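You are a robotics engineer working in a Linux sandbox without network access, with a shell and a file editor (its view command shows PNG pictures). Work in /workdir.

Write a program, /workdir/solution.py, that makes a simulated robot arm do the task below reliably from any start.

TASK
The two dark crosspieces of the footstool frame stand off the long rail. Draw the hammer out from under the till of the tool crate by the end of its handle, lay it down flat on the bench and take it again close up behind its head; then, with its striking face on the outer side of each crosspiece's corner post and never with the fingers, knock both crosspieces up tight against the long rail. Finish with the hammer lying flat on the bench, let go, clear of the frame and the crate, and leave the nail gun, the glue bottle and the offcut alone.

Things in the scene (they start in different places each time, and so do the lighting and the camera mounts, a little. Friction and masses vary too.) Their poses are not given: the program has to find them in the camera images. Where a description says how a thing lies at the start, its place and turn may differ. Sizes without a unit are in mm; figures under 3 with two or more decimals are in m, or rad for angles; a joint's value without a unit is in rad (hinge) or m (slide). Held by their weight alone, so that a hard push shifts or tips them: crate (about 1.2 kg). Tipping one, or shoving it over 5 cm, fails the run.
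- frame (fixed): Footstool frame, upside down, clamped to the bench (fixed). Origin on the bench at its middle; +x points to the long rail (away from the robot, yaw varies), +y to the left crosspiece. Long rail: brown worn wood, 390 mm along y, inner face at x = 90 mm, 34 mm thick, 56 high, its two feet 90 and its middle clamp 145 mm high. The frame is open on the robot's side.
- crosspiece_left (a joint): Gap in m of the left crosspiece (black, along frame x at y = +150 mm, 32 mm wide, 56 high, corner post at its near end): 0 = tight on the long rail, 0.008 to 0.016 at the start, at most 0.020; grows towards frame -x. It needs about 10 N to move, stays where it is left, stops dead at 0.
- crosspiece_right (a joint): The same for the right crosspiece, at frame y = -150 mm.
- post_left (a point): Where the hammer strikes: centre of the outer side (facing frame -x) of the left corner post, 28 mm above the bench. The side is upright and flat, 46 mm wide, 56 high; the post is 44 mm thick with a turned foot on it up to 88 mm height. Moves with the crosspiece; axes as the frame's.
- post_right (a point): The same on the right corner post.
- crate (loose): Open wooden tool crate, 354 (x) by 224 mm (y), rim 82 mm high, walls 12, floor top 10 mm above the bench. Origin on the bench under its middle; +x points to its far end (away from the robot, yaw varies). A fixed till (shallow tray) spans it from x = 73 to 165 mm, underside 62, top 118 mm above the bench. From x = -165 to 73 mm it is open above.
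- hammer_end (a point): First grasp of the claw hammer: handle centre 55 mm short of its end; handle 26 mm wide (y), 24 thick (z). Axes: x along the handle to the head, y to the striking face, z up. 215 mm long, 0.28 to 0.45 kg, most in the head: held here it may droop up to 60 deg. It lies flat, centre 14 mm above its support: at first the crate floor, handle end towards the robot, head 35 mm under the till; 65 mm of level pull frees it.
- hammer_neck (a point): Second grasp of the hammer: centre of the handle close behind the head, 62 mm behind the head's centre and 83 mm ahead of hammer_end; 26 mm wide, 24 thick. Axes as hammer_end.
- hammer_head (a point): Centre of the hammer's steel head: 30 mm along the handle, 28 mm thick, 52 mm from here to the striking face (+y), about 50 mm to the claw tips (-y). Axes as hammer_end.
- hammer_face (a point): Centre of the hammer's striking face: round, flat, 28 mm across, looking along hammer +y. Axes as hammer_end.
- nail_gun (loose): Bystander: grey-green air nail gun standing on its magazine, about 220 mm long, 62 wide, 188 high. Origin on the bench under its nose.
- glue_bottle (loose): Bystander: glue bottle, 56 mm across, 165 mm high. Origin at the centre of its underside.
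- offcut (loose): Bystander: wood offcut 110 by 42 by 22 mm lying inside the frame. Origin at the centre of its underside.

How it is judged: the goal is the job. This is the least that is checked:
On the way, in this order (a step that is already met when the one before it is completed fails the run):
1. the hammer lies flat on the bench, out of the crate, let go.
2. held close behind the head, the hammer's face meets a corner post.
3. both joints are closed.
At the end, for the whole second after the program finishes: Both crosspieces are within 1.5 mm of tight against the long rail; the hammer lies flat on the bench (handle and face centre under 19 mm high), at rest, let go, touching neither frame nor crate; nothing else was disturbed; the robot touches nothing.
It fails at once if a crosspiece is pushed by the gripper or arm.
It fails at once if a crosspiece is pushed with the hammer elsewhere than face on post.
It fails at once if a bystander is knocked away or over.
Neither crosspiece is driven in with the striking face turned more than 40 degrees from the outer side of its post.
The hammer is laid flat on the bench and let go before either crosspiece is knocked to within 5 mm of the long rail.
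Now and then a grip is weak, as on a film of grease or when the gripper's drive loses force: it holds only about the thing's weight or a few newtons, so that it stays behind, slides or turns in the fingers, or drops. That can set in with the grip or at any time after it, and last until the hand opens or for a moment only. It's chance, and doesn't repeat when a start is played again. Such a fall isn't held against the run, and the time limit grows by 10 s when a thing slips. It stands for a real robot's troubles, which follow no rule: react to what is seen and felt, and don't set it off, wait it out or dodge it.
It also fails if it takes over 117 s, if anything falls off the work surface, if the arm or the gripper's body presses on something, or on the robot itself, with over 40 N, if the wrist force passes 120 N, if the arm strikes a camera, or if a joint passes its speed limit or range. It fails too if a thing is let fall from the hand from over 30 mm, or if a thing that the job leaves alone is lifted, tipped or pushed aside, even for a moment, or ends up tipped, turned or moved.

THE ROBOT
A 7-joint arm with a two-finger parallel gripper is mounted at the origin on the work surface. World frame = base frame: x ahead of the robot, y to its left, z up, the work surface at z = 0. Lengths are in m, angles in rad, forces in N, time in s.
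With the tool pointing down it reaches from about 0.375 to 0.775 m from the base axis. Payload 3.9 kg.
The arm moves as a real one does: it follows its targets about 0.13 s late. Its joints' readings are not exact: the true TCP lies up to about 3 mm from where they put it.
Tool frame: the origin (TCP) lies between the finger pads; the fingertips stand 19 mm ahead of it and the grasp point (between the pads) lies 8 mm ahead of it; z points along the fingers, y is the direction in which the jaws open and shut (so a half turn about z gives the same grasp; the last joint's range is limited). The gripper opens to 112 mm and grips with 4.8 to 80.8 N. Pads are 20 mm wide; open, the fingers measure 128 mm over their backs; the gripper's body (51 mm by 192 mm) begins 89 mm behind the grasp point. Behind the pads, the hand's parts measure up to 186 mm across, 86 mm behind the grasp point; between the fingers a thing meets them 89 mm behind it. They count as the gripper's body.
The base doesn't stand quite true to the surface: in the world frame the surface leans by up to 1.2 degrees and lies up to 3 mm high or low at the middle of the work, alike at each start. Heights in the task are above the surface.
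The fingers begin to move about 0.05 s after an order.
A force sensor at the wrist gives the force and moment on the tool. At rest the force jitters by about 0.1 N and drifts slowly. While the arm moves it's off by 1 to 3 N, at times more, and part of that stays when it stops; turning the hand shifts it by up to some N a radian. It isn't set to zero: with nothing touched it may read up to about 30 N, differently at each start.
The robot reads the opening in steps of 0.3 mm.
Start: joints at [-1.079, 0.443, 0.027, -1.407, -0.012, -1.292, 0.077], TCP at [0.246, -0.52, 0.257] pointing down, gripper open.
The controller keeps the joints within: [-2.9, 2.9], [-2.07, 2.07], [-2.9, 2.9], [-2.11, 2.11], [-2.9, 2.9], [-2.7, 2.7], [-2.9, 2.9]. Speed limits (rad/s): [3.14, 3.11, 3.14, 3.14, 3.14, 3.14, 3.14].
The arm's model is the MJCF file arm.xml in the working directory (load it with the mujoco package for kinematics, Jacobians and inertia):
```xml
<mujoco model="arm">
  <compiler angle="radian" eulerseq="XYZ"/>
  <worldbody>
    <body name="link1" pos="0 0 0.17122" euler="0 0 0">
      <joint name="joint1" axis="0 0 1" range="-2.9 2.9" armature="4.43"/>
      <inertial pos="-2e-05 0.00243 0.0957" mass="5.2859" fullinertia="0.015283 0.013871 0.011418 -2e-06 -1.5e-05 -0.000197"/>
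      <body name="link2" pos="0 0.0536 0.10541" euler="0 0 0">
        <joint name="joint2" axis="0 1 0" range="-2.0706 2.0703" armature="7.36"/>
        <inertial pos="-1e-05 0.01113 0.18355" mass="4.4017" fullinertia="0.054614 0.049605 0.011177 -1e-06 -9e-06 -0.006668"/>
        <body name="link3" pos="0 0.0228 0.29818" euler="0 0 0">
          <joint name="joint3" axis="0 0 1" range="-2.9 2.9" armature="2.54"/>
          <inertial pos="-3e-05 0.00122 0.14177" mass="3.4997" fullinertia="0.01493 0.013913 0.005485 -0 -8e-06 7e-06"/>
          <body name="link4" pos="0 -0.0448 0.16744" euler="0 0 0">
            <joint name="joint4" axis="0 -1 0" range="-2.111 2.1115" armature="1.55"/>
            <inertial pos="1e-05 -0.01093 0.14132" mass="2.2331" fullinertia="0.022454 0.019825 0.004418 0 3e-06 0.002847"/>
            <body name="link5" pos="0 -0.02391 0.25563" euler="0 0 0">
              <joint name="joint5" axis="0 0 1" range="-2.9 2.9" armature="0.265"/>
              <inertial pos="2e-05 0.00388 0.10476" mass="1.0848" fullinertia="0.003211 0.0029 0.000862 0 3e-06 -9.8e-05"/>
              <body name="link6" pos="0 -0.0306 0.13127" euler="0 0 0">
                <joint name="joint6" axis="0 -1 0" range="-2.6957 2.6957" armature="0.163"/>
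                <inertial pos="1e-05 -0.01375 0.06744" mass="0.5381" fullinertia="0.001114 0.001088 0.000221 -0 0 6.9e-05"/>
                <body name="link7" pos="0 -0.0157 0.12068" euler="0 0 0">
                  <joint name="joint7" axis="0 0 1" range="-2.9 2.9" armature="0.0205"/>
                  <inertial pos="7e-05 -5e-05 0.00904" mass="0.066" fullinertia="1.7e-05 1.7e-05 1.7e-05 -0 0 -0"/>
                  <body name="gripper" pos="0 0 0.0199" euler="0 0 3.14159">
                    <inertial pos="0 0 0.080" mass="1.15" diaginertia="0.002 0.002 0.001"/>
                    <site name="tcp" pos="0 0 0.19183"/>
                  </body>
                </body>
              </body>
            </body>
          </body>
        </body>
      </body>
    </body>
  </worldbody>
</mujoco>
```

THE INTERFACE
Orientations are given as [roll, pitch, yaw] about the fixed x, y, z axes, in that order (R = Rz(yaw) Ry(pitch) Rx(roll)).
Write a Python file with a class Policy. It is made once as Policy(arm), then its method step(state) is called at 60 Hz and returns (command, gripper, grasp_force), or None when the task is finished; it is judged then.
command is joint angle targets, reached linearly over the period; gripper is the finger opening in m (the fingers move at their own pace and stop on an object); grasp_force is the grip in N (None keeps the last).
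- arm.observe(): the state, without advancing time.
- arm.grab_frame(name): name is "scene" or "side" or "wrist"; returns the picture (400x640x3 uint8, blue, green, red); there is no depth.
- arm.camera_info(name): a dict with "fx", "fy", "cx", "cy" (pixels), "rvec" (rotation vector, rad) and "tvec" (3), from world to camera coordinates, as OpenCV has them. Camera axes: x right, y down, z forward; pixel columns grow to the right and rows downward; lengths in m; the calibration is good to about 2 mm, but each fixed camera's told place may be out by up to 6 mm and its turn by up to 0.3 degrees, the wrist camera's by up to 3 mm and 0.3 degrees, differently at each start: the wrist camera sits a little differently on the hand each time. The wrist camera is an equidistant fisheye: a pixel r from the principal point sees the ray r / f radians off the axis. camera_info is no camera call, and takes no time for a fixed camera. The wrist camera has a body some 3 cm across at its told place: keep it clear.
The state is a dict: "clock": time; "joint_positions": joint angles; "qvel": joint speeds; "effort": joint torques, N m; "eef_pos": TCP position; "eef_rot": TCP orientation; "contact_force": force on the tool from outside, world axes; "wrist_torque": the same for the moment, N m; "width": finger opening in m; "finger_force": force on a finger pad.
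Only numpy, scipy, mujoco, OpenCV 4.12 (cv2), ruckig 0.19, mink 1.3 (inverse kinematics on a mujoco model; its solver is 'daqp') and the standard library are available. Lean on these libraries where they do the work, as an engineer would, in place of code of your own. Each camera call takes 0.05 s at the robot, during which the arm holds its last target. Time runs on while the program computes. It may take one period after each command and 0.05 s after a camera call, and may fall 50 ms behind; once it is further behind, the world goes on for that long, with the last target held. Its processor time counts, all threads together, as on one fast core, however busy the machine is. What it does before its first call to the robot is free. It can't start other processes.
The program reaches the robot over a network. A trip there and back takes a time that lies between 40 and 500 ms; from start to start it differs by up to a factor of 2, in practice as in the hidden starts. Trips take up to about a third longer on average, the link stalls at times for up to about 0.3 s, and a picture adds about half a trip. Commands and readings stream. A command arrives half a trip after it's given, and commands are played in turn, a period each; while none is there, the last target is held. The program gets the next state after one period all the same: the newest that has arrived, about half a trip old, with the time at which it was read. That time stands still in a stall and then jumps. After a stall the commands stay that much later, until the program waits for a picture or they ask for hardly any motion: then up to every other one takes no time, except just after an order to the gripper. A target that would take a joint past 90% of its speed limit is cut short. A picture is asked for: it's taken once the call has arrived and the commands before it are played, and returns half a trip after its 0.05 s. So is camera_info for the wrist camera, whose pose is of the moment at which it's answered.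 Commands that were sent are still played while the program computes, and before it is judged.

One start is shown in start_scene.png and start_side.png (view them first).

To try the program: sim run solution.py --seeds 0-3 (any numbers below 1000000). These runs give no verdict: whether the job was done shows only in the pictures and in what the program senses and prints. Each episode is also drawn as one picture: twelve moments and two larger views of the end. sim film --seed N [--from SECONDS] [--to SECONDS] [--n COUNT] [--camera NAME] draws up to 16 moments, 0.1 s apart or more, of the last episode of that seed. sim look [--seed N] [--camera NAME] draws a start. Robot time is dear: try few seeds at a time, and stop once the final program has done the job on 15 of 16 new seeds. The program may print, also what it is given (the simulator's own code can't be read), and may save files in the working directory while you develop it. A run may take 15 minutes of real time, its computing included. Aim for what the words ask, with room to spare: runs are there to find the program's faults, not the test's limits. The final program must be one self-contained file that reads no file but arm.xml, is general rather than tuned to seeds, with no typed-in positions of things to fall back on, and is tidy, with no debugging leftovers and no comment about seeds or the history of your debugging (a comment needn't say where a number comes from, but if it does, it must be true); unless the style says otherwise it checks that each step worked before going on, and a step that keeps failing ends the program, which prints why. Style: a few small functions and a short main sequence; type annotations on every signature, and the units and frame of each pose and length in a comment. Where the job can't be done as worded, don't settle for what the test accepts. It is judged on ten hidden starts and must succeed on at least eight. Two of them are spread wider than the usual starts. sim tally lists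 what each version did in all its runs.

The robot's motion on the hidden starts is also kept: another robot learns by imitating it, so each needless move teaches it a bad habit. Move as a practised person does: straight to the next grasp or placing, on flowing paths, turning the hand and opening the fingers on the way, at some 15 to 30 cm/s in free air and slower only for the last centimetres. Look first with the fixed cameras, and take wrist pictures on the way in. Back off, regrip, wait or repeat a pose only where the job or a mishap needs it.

View /workdir/start_scene.png

View /workdir/start_side.png

```bash
cd /workdir; ls -la; cat arm.xml | head -5; sim --help; sim run --help; sim look --help; sim film --help; nproc; python -V
```

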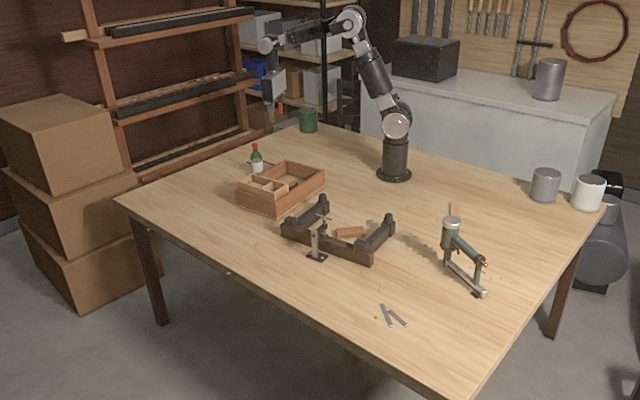

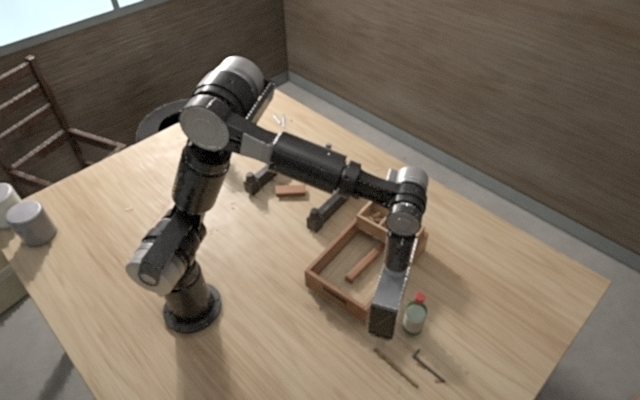

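```text
total 724
drwxr-xr-x  3 agent agent   4096 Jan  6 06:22 .
drwxr-xr-x 23 root  root    4096 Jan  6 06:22 ..
-rw-r--r--  1 agent agent   2406 Jan  1  1970 arm.xml
drwxr-xr-x  2 agent agent   4096 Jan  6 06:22 pics
-rw-r--r--  1 agent agent 377641 Jan  1  1970 start_scene.png
-rw-r--r--  1 agent agent 342661 Jan  1  1970 start_side.png
<mujoco model="arm">
  <compiler angle="radian" eulerseq="XYZ"/>
  <worldbody>
    <body name="link1" pos="0 0 0.17122" euler="0 0 0">
      <joint name="joint1" axis="0 0 1" range="-2.9 2.9" armature="4.43"/>
usage: sim [-h] {run,look,film,tally} ...

positional arguments:
  {run,look,film,tally}

options:
  -h, --help            show this help message and exit
usage: sim run [-h] [--seeds SEEDS] [--film] program

positional arguments:
  program

options:
  -h, --help     show this help message and exit
  --seeds SEEDS
  --film
usage: sim look [-h] [--seed SEED] [--camera CAMERA]

options:
  -h, --help       show this help message and exit
  --seed SEED
  --camera CAMERA
usage: sim film [-h] [--seed SEED] [--from START] [--to STOP] [--n N]
                [--camera CAMERA]

options:
  -h, --help       show this help message and exit
  --seed SEED
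  --from START
  --to STOP
  --n N
  --camera CAMERA
4
Python 3.13.15
```

```bash
cd /workdir; for s in 1 2 3; do for c in scene side wrist; do sim look --seed $s --camera $c; done; done; ls pics; sim tally; pip list 2>/dev/null
```

```text
picture: /workdir/pics/look_1.png
picture: /workdir/pics/look_2.png
picture: /workdir/pics/look_3.png
picture: /workdir/pics/look_4.png
picture: /workdir/pics/look_5.png
picture: /workdir/pics/look_6.png
picture: /workdir/pics/look_7.png
picture: /workdir/pics/look_8.png
picture: /workdir/pics/look_9.png
look_1.png
look_2.png
look_3.png
look_4.png
look_5.png
look_6.png
look_7.png
look_8.png
look_9.png
no runs yet
```

```bash
cd /workdir; python -c "
import cv2,numpy as np
im=[cv2.imread(f'pics/look_{i}.png') for i in range(1,10)]
print(im[0].shape)
cv2.imwrite('m.png',np.vstack([np.hstack(im[i*3:i*3+3]) for i in range(3)]))"
```

View /workdir/m.png

```text
(400, 640, 3)
```

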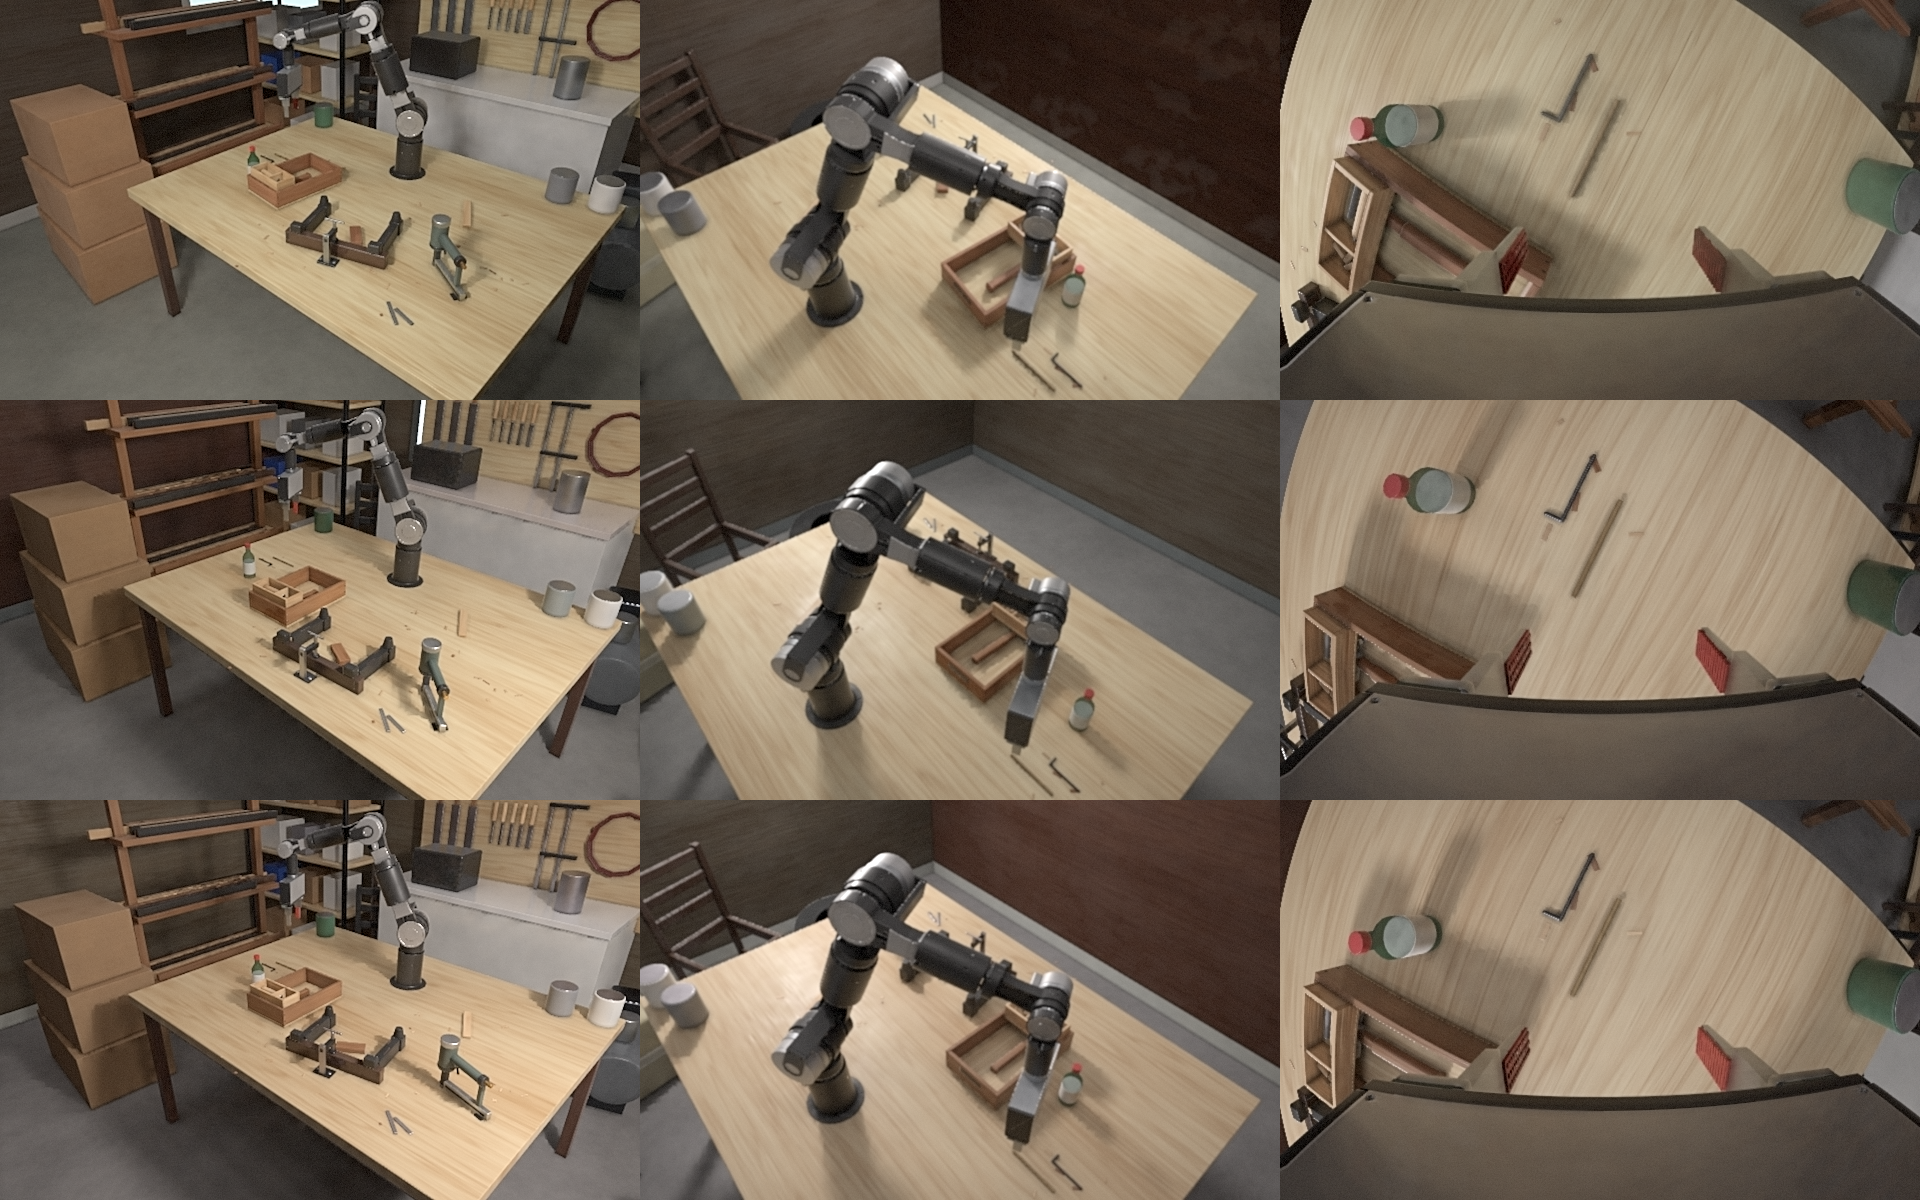

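```bash
cd /workdir; mkdir -p dev data; cat > dev/cap0.py <<'E'
import pickle,time,os
class Policy:
    def __init__(s,arm):
        d={}
        d['state']=arm.observe()
        for c in ('scene','side','wrist'):
            t=arm.observe()['clock']
            d[c]=(arm.grab_frame(c),arm.camera_info(c))
            print(c,d[c][1],t,arm.observe()['clock'])
        print(d['state'], os.getcwd())
        pickle.dump(d,open(f'data/start_{time.time():.3f}.pkl','wb'))
    def step(s,st): return None
E
time sim run dev/cap0.py --seeds 0-1; ls data pics
```

```text
seed 0: ran (3.27 s)
  peaks (forces smoothed over 0.04 s; joint_speed as a share of its limit): {'wrist_N': 0.02, 'joint_speed': 0.0}
  printed:
    scene {'fx': 485.73794849050955, 'fy': 485.73794849050955, 'cx': 324.10305496137113, 'cy': 208.90150471734876, 'rvec': array([ 0.95896611,  2.2185832 , -1.25914894]), 'tvec': array([ 0.36558776, -0.15178198,  2.29559283])} 0.0 0.3583
    side {'fx': 450.7583578654818, 'fy': 450.7583578654818, 'cx': 323.96608887609943, 'cy': 203.89407064425743, 'rvec': array([ 2.21201424, -0.90732763,  0.34489128]), 'tvec': array([-0.39263018,  0.30188469,  1.36929105])} 0.3583 0.925
    wrist {'fx': 309.70691628693146, 'fy': 309.70691628693146, 'cx': 321.2025328367547, 'cy': 198.30338934204443, 'rvec': array([-0.6724172 ,  2.98784293,  0.38202869]), 'tvec': array([0.00791362, 0.52223051, 0.57763628])} 0.925 1.8167
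    {'clock': 0.0, 'joint_positions': array([-1.07910367,  0.44351366,  0.02748529, -1.40802649, -0.01210314,
           -1.29161267,  0.07700563]), 'qvel': array([-0.00356632, -0.00145614, -0.00303563, -0.00046152,  0.00180951,
            0.00631335,  0.00030204]), 'effort': array([ 1.01448155e-02, -4.04817453e+01, -1.40980842e+00,  1.30542490e+01,
           -6.99181894e-01,  1.92934512e-02,  7.35690030e-03]), 'eef_pos': array([ 0.24627188, -0.51921169,  0.25683683]), 'eef_rot': array([-3.14153702e+00,  1.40216038e-03, -1.12793028e+00]), 'contact_force': array([  8.49528428,  16.61663056, -27.85127129]), 'wrist_torque': array([ 0.51374622, -0.02277837,  0.14137138]), 'finger_force': 0.0, 'width': 0.112081} /workdir
seed 1: ran (4.23 s)
  peaks (forces smoothed over 0.04 s; joint_speed as a share of its limit): {'wrist_N': 0.02, 'joint_speed': 0.0}
  printed:
    scene {'fx': 485.73794849050955, 'fy': 485.73794849050955, 'cx': 324.10305496137113, 'cy': 208.90150471734876, 'rvec': array([ 0.97195419,  2.24138956, -1.27574619]), 'tvec': array([ 0.39334414, -0.17961791,  2.28724717])} 0.0 0.5333
    side {'fx': 450.7583578654818, 'fy': 450.7583578654818, 'cx': 323.96608887609943, 'cy': 203.89407064425743, 'rvec': array([ 2.22481469, -0.87115943,  0.3376673 ]), 'tvec': array([-0.39102713,  0.29583017,  1.36635787])} 0.5333 1.4083
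    wrist {'fx': 309.70691628693146, 'fy': 309.70691628693146, 'cx': 321.2025328367547, 'cy': 198.30338934204443, 'rvec': array([-0.67241622,  2.98784325,  0.38202853]), 'tvec': array([0.00791636, 0.52223137, 0.57763435])} 1.4083 2.6917
    {'clock': 0.0, 'joint_positions': array([-1.07909993,  0.44351708,  0.02748008, -1.40803022, -0.01210208,
           -1.29160278,  0.07699824]), 'qvel': array([-0.00304197, -0.00012449,  0.00380547,  0.00264049,  0.00225961,
            0.00359158,  0.00132933]), 'effort': array([ 1.12151968e-02, -4.04737807e+01, -1.40597952e+00,  1.30637301e+01,
           -6.92087083e-01,  2.23524360e-02,  7.23219525e-03]), 'eef_pos': array([ 0.24627226, -0.51921282,  0.25683366]), 'eef_rot': array([-3.14153792e+00,  1.39940183e-03, -1.12792411e+00]), 'contact_force': array([  2.55425041, -15.63528381,  -7.17627331]), 'wrist_torque': array([ 0.0400371 , -0.00123508,  0.00210273]), 'finger_force': 0.0, 'width': 0.112081} /workdir
2 run
data:
start_1799216646.733.pkl
start_1799216647.191.pkl

pics:
look_1.png
look_2.png
look_3.png
look_4.png
look_5.png
look_6.png
look_7.png
look_8.png
look_9.png

real	0m9.386s
user	0m0.068s
sys	0m0.016s
```

```bash
cd /workdir; sed -i '/print(c,/d;/print(d\[/d' dev/cap0.py; sim run dev/cap0.py --seeds 2-13 | grep seed; cd data; i=0; for f in $(ls start_*.pkl); do mv $f s$i.pkl; i=$((i+1)); done; ls; cd ..
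cat > dev/ortho.py <<'E'
import pickle,cv2,numpy as np,sys
def proj(P,ci,fish=False):
    R=cv2.Rodrigues(ci['rvec'])[0]; X=P@R.T+ci['tvec']
    if fish:
        r=np.hypot(X[...,0],X[...,1]); k=np.arctan2(r,X[...,2])/np.maximum(r,1e-9)
    else: k=1/X[...,2]
    return np.stack([ci['cx']+ci['fx']*X[...,0]*k,ci['cy']+ci['fy']*X[...,1]*k],-1)
def ortho(im,ci,z,fish=False,res=0.002,xr=(0.1,1.0),yr=(-0.7,0.7)):
    x,y=np.meshgrid(np.arange(xr[1],xr[0],-res),np.arange(yr[1],yr[0],-res),indexing='ij')
    uv=proj(np.stack([x,y,x*0+z],-1),ci,fish).astype(np.float32)
    o=cv2.remap(im,uv[...,0],uv[...,1],cv2.INTER_CUBIC)
    return o
if __name__=='__main__':
    ims=[]
    for i in range(14):
        d=pickle.load(open(f'data/s{i}.pkl','rb'))
        o=ortho(*d['scene'],0.0,res=0.003)
        for x in np.arange(.2,1,.2): cv2.line(o,(0,int((1-x)/.003)),(8,int((1-x)/.003)),(255,0,0))
        for y in np.arange(-.6,.7,.2): cv2.line(o,(int((.7-y)/.003),0),(int((.7-y)/.003),8),(255,0,0))
        ims.append(o)
    for c in ('scene','side','wrist'):
        ci=d[c][1];R=cv2.Rodrigues(ci['rvec'])[0];print(c,-R.T@ci['tvec'])
    from scipy.spatial.transform import Rotation as Ro
    Rt=Ro.from_euler('xyz',d['state']['eef_rot']).as_matrix()
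    print(Rt.T@(-R.T@ci['tvec']-d['state']['eef_pos']),Rt.T@R.T)
    ims+= [ims[0]*0]*2
    cv2.imwrite('m.png',np.vstack([np.hstack(ims[i*4:i*4+4]) for i in range(4)]))
E
python dev/ortho.py
```

View /workdir/m.png

```text
seed 2: ran (3.52 s)
seed 3: ran (3.62 s)
seed 4: ran (3.83 s)
seed 5: ran (3.85 s)
seed 6: ran (3.27 s)
seed 7: ran (3.18 s)
seed 8: ran (3.48 s)
seed 9: ran (3.08 s)
seed 10: ran (3.6 s)
seed 11: ran (3.07 s)
seed 12: ran (3.45 s)
seed 13: ran (2.85 s)
s0.pkl
s1.pkl
s10.pkl
s11.pkl
s12.pkl
s13.pkl
s2.pkl
s3.pkl
s4.pkl
s5.pkl
s6.pkl
s7.pkl
s8.pkl
s9.pkl
scene [1.7849493  1.14178314 1.00335163]
side [-0.20171694 -0.80572875  1.19313775]
wrist [ 0.28573835 -0.58469138  0.42771706]
[ 0.07583487 -0.00760722 -0.17098902] [[-1.88592632e-04 -9.68202949e-01 -2.50165974e-01]
 [ 9.99999922e-01 -9.60653492e-05 -3.82073793e-04]
 [ 3.45892692e-04 -2.50166027e-01  9.68202892e-01]]
```

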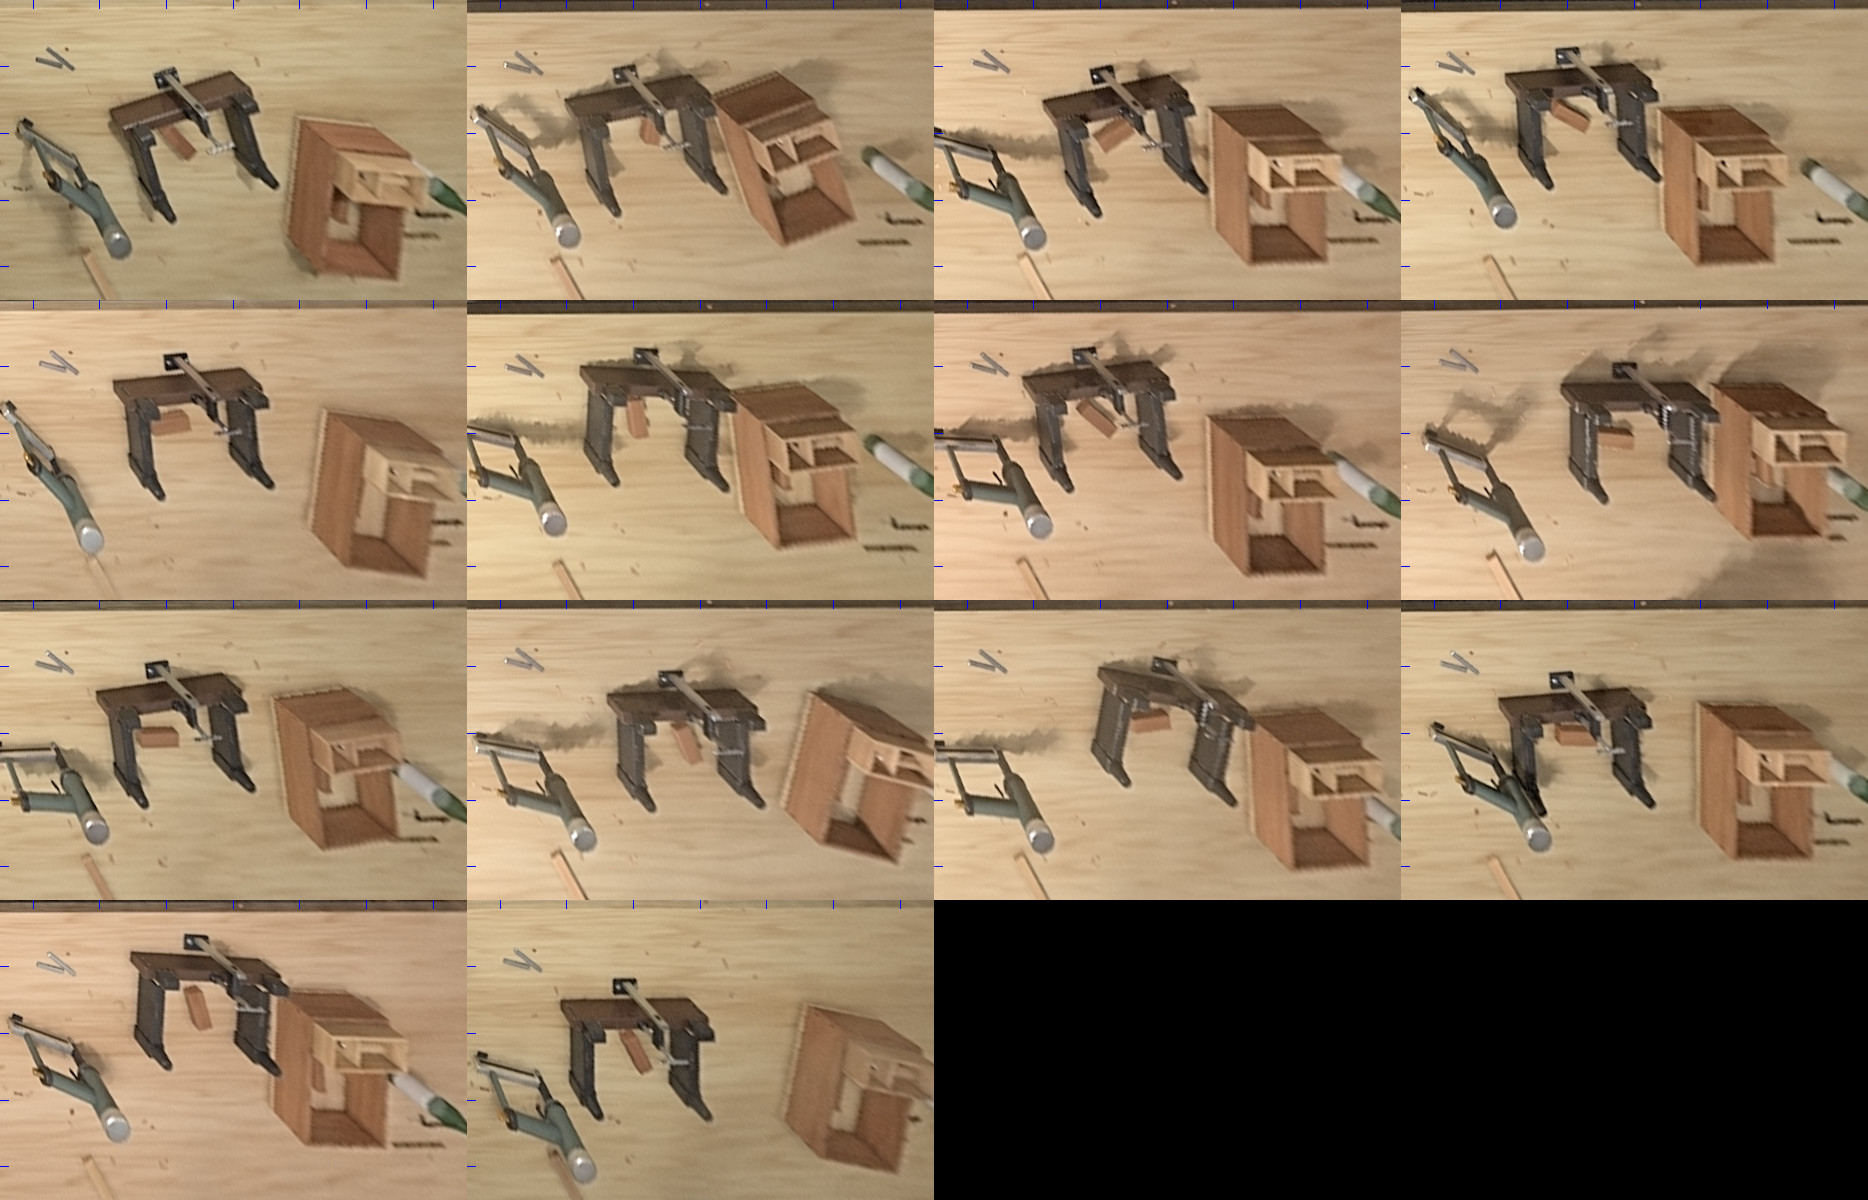

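```bash
cd /workdir; cat > dev/reach.py <<'E'
import mujoco,mink,numpy as np,time
from scipy.spatial.transform import Rotation as Ro
m=mujoco.MjModel.from_xml_path('arm.xml')
q0=np.array([-1.079, 0.443, 0.027, -1.407, -0.012, -1.292, 0.077])
def ik(p,yaw,q,n=100):
    c=mink.Configuration(m,q)
    t=mink.FrameTask('tcp','site',1.,0.3,lm_damping=0.1); ps=mink.PostureTask(m,np.array([0,0,.01,0,.01,0,0]));ps.set_target(q0*0)
    t.set_target(mink.SE3.from_rotation_and_translation(mink.SO3.from_rpy_radians(np.pi,0,yaw),np.array(p)))
    L=[mink.ConfigurationLimit(m)]
    for i in range(n):
        c.integrate_inplace(mink.solve_ik(c,[t,ps],1/60,'daqp',1e-4,limits=L),1/60)
    return c.q,t.compute_error(c)
np.set_printoptions(precision=3,suppress=True)
for z in (0.025,0.1,.25):
  for r in (.34,.38,.40,.42,.44,.46,.7):
    t=time.time();print(z,r,*ik([r,0,z],-np.pi/2,q0),round((time.time()-t)*10,2),'ms')
E
python dev/reach.py
python -c "
import pickle,cv2,numpy as np
o=[]
for i in (0,4,10):
  d=pickle.load(open(f'data/s{i}.pkl','rb'))
  a=cv2.resize(d['scene'][0][130:310,200:500],None,fx=3.2,fy=3.2,interpolation=cv2.INTER_CUBIC)
  b=cv2.resize(d['side'][0][160:340,200:500],None,fx=3.2,fy=3.2,interpolation=cv2.INTER_CUBIC)
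  o.append(np.hstack([a,b]))
cv2.imwrite('m.png',np.vstack(o))"
```

View /workdir/m.png

```text
0.025 0.34 [ 0.68   0.713 -0.791 -2.111  0.836 -0.677  0.881] [-0.     0.002  0.001  0.009 -0.    -0.   ] 0.39 ms
0.025 0.38 [ 0.394  0.546 -0.376 -2.111  0.373 -0.551  1.316] [-0.     0.001  0.     0.003 -0.    -0.   ] 0.43 ms
0.025 0.4 [ 0.244  0.507 -0.187 -2.111  0.177 -0.539  1.498] [-0.     0.     0.     0.001 -0.    -0.   ] 0.38 ms
0.025 0.42 [ 0.092  0.486  0.    -2.11   0.    -0.545  1.663] [-0. -0.  0.  0.  0.  0.] 0.35 ms
0.025 0.44 [ 0.088  0.513  0.    -2.055  0.    -0.574  1.659] [-0. -0. -0.  0.  0.  0.] 0.42 ms
0.025 0.46 [ 0.084  0.539  0.    -2.     0.    -0.603  1.655] [-0.  0. -0.  0.  0.  0.] 0.41 ms
0.025 0.7 [ 0.055  0.916 -0.    -1.206 -0.    -1.019  1.626] [0. 0. 0. 0. 0. 0.] 0.37 ms
0.1 0.34 [ 0.667  0.416 -0.672 -2.111  0.383 -0.74   1.318] [0.    0.001 0.    0.005 0.    0.   ] 0.35 ms
0.1 0.38 [ 0.274  0.318 -0.205 -2.111  0.097 -0.722  1.577] [0.    0.    0.    0.001 0.    0.   ] 0.39 ms
0.1 0.4 [ 0.097  0.306 -0.    -2.106 -0.    -0.73   1.667] [ 0. -0. -0.  0.  0.  0.] 0.37 ms
0.1 0.42 [ 0.092  0.339 -0.    -2.054 -0.    -0.749  1.663] [0. 0. 0. 0. 0. 0.] 0.35 ms
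0.1 0.44 [ 0.088  0.372 -0.    -2.001 -0.    -0.769  1.659] [ 0.  0. -0.  0.  0.  0.] 0.33 ms
0.1 0.46 [ 0.084  0.405  0.    -1.946  0.    -0.79   1.655] [-0. -0. -0.  0.  0.  0.] 0.33 ms
0.1 0.7 [ 0.055  0.835  0.    -1.153  0.    -1.154  1.626] [ 0.  0. -0.  0.  0.  0.] 0.37 ms
0.25 0.34 [ 0.114 -0.031 -0.    -2.027  0.    -1.146  1.685] [ 0. -0. -0.  0.  0.  0.] 0.31 ms
0.25 0.38 [ 0.102  0.055  0.    -1.94   0.    -1.147  1.673] [0. 0. 0. 0. 0. 0.] 0.32 ms
0.25 0.4 [ 0.097  0.096  0.    -1.894  0.    -1.151  1.667] [ 0.  0. -0.  0.  0.  0.] 0.34 ms
0.25 0.42 [ 0.092  0.138  0.    -1.847  0.    -1.157  1.663] [-0. -0. -0.  0.  0.  0.] 0.34 ms
0.25 0.44 [ 0.088  0.179  0.    -1.797  0.    -1.166  1.659] [-0. -0.  0.  0.  0.  0.] 0.35 ms
0.25 0.46 [ 0.084  0.219  0.    -1.746  0.    -1.176  1.655] [-0.  0. -0.  0.  0.  0.] 0.37 ms
0.25 0.7 [ 0.055  0.74   0.    -0.93   0.    -1.472  1.626] [ 0. -0.  0.  0.  0.  0.] 0.5 ms
```

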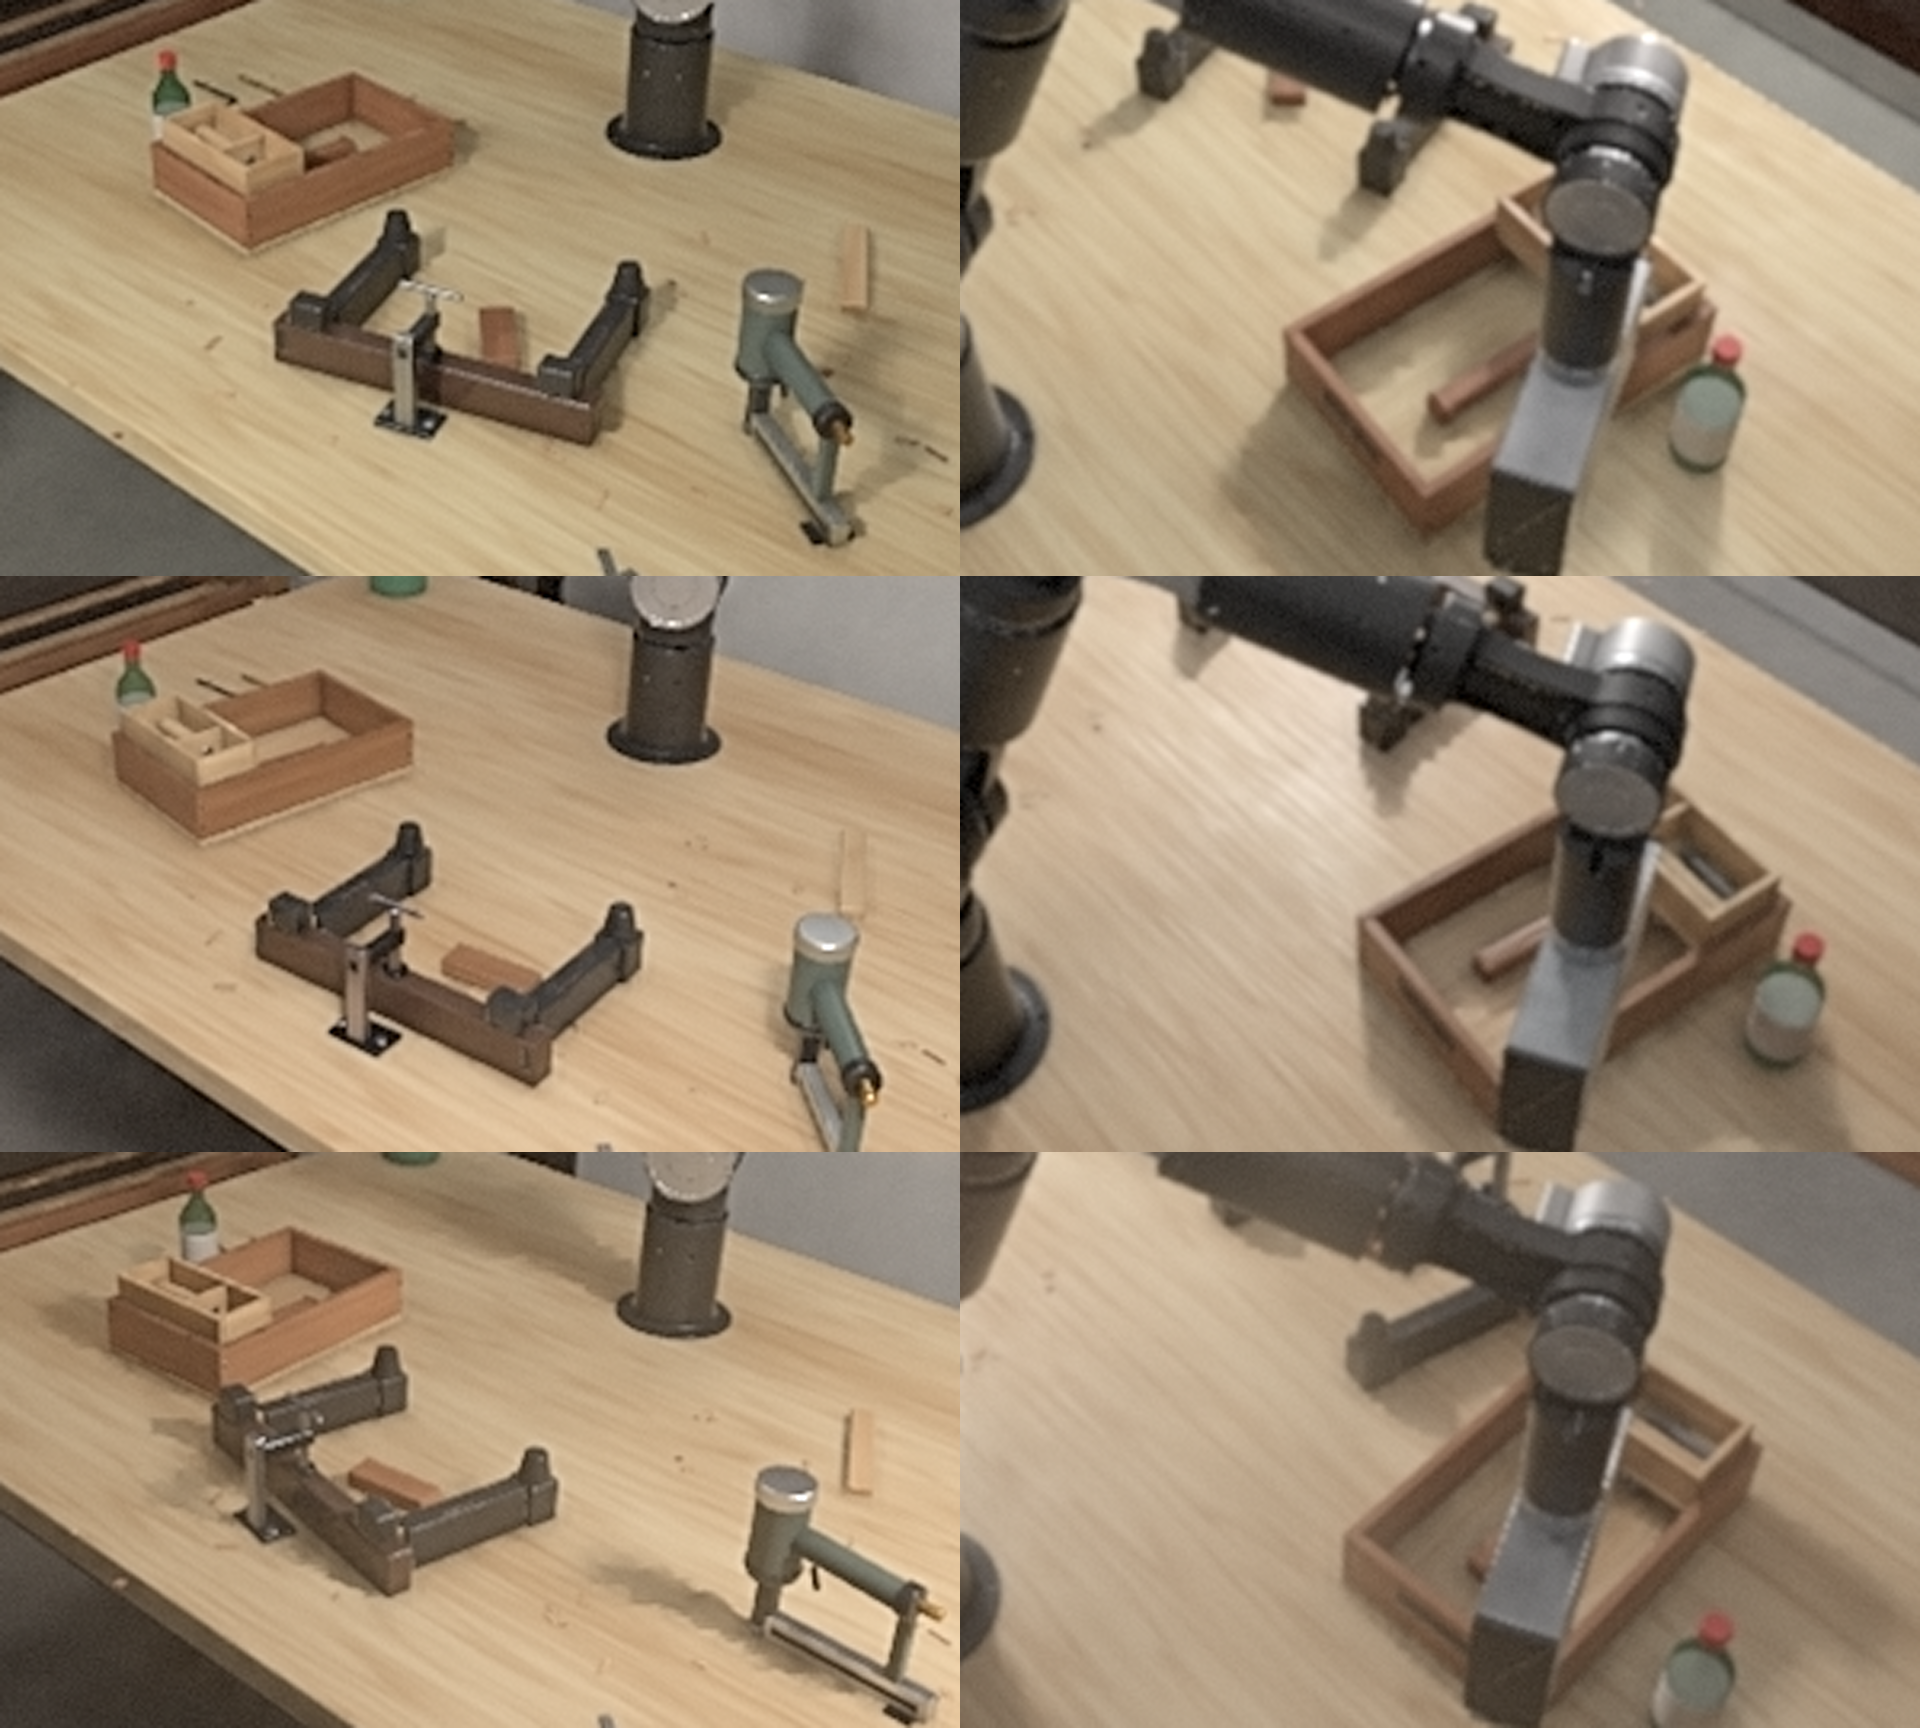

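```bash
cd /workdir; cat > dev/survey.py <<'E'
import pickle,time,mujoco,mink,numpy as np
class Policy:
    def __init__(s,arm):
        s.m=mujoco.MjModel.from_xml_path('arm.xml')
        s.arm=arm; s.st=arm.observe()
        s.c=mink.Configuration(s.m,s.st['joint_positions'])
        s.t=mink.FrameTask('tcp','site',1.,0.5,lm_damping=0.1)
        s.ps=mink.PostureTask(s.m,np.array([0,0,.01,0,.01,0,0]));s.ps.set_target(np.zeros(7))
        s.L=[mink.ConfigurationLimit(s.m,min_distance_from_limits=0.03)]
        s.p=np.r_[s.st['eef_pos'],s.st['eef_rot'][2]]; s.w=.112
        s.log=[];s.pics=[];s.g=s.job()
    def cmd(s):
        s.t.set_target(mink.SE3.from_rotation_and_translation(mink.SO3.from_rpy_radians(np.pi,0,s.p[3]),s.p[:3]))
        s.c.integrate_inplace(mink.solve_ik(s.c,[s.t,s.ps],1/60,'daqp',1e-4,limits=s.L),1/60)
        s.log.append((s.st,s.p.copy(),s.c.q))
        return s.c.q,s.w,40.
    def go(s,p,v=.25):
        a=s.p.copy();p=np.array(p,float);n=int(60*max(1.5*np.linalg.norm((p-a)[:3])/v,abs(p-a)[3],.4))
        for i in range(1,n+1):
            u=i/n;s.p=a+(p-a)*u*u*(3-2*u);yield s.cmd()
    def wait(s,t):
        for i in range(int(t*60)): yield s.cmd()
    def pic(s):
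        yield from s.wait(.3)
        s.pics.append((s.arm.grab_frame('wrist'),s.arm.camera_info('wrist'),s.arm.observe()))
    def touch(s,x,y):
        yield from s.go([x,y,.06,s.p[3]]);yield from s.go([x,y,.034,s.p[3]]);yield from s.wait(.6)
        f0=s.st['contact_force'][2]
        while s.st['contact_force'][2]-f0<3 and s.p[2]>0:
            s.p[2]-=.006/60;yield s.cmd()
        print('touch',s.st['eef_pos'].round(4),s.p.round(4))
        yield from s.wait(.5)
        print('   held',s.st['eef_pos'].round(4),(s.st['contact_force'][2]-f0).round(1))
        yield from s.go([x,y,.06,s.p[3]])
    def job(s):
        sc=[(s.arm.grab_frame(c),s.arm.camera_info(c)) for c in ('scene','side')]
        yield from s.go([.42,-.3,.22,0]);yield from s.pic()
        yield from s.go([.42,-.3,.14,0]);yield from s.pic()
        yield from s.go([.45,-.1,.2,-.5])
        yield from s.go([.45,.15,.16,-1.57]);yield from s.pic()
        yield from s.go([.40,.05,.12,-1.57]);yield from s.pic()
        s.w=0
        for xy in ((.38,0),(.40,.2),(.33,.35)): yield from s.touch(*xy)
        yield from s.go([.33,.35,.25,-1.57]);yield from s.go([.74,-.15,.25,-1.57])
        yield from s.touch(.76,-.15)
        yield from s.go([.74,-.15,.27,-1.57]);yield from s.go([.15,-.5,.27,-1.57])
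        yield from s.touch(.12,-.45)
        pickle.dump((sc,s.pics,s.log),open(f'data/survey_{time.time():.0f}.pkl','wb'))
    def step(s,st):
        s.st=st;return next(s.g,None)
E
sim run dev/survey.py --seeds 0,4; ls data pics
```

```text
seed 0: stopped at 32.95 s: the force at the wrist passed 120 N (32.95 s)
  peaks (forces smoothed over 0.04 s; joint_speed as a share of its limit): {'wrist_N': 122.11, 'joint_speed': 0.5}
  printed:
    touch [0.3808 0.     0.0222] [ 0.38    0.      0.0191 -1.57  ]
       held [ 3.808e-01 -1.000e-04  2.200e-02] 64.1
    touch [0.4    0.2    0.0236] [ 0.4     0.2     0.0205 -1.57  ]
       held [0.4001 0.2    0.0234] 47.5
    touch [0.3299 0.3501 0.0252] [ 0.33    0.35    0.0212 -1.57  ]
       held [0.3299 0.3501 0.025 ] 45.9
seed 4: stopped at 34.74 s: the force at the wrist passed 120 N (34.74 s)
  peaks (forces smoothed over 0.04 s; joint_speed as a share of its limit): {'wrist_N': 123.52, 'joint_speed': 0.5}
  printed:
    touch [0.3808 0.     0.0222] [ 0.38    0.      0.0182 -1.57  ]
       held [ 3.808e-01 -1.000e-04  2.190e-02] 75.0
    touch [0.4    0.2001 0.0236] [ 0.4     0.2     0.0201 -1.57  ]
       held [0.4    0.2001 0.0234] 51.2
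    touch [0.3297 0.3503 0.0252] [ 0.33    0.35    0.0212 -1.57  ]
       held [0.3297 0.3502 0.0251] 43.0
seed 0 drawn, picture: /workdir/pics/film_16_0.png
seed 4 drawn, picture: /workdir/pics/film_16_4.png
2 run
data:
s0.pkl
s1.pkl
s10.pkl
s11.pkl
s12.pkl
s13.pkl
s2.pkl
s3.pkl
s4.pkl
s5.pkl
s6.pkl
s7.pkl
s8.pkl
s9.pkl

pics:
film_16_0.png
film_16_4.png
look_1.png
look_2.png
look_3.png
look_4.png
look_5.png
look_6.png
look_7.png
look_8.png
look_9.png
```

View /workdir/pics/film_16_0.png

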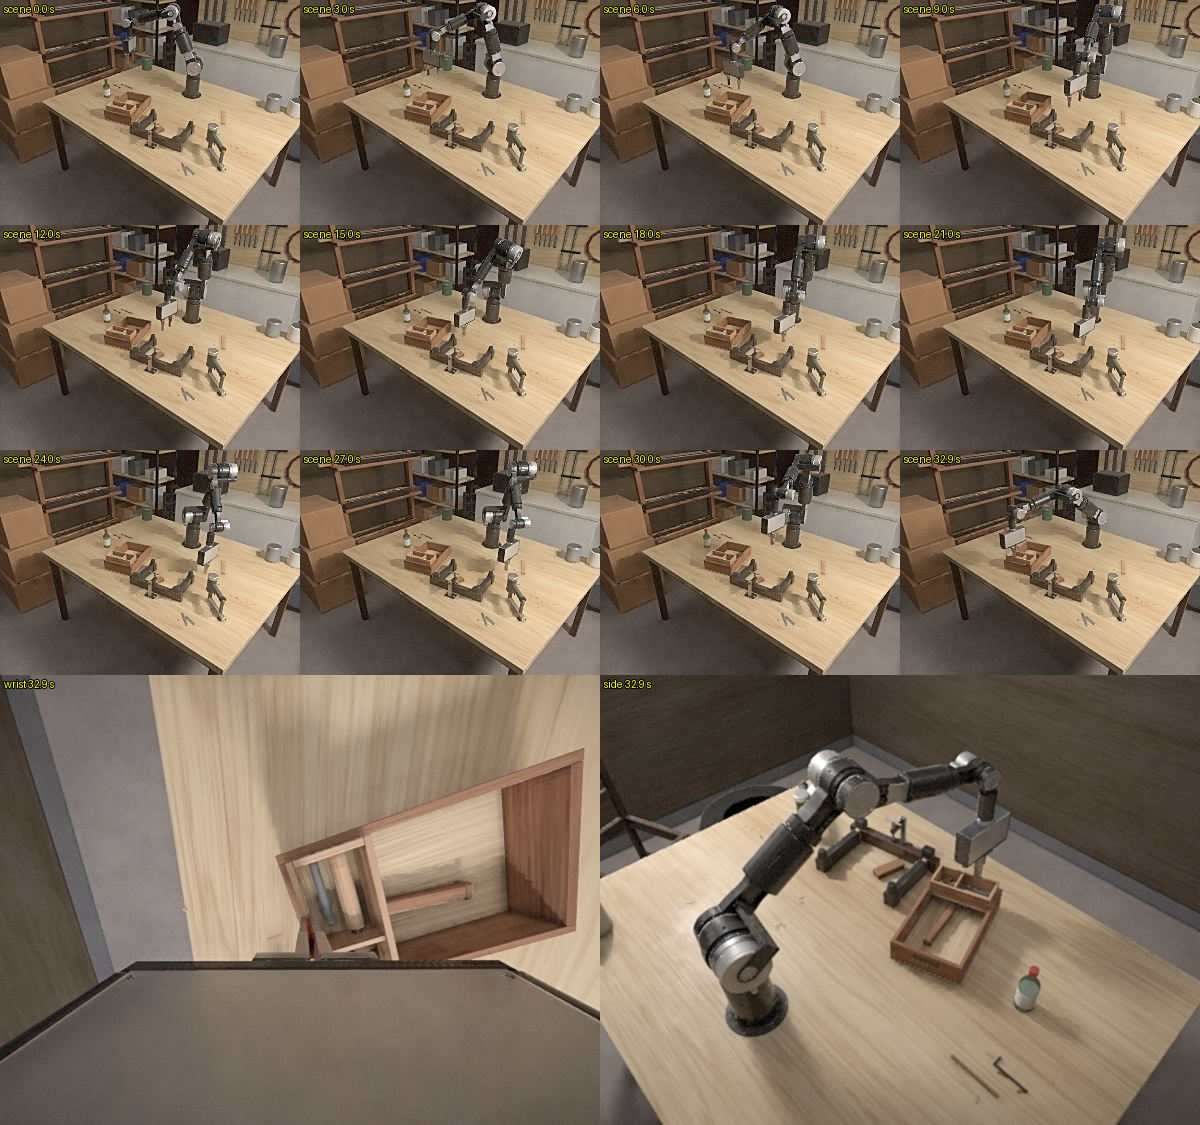

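```bash
cd /workdir; cat > dev/t.py <<'E'
import sys;sys.path.insert(0,'dev')
from ortho import *
for i in range(14):
    d=pickle.load(open(f'data/s{i}.pkl','rb'))
    if abs(d['scene'][1]['rvec'][0]-0.95896611)<1e-6:
        print(i);o=ortho(*d['scene'],0,res=.0015)
        for x in np.arange(.2,1,.1):
          for y in np.arange(-.6,.7,.1):
            cv2.circle(o,(int((.7-y)/.0015),int((1-x)/.0015)),2,(255,0,0),-1)
        cv2.imwrite('m.png',o)
E
python dev/t.py
```

View /workdir/m.png

```text
1
```

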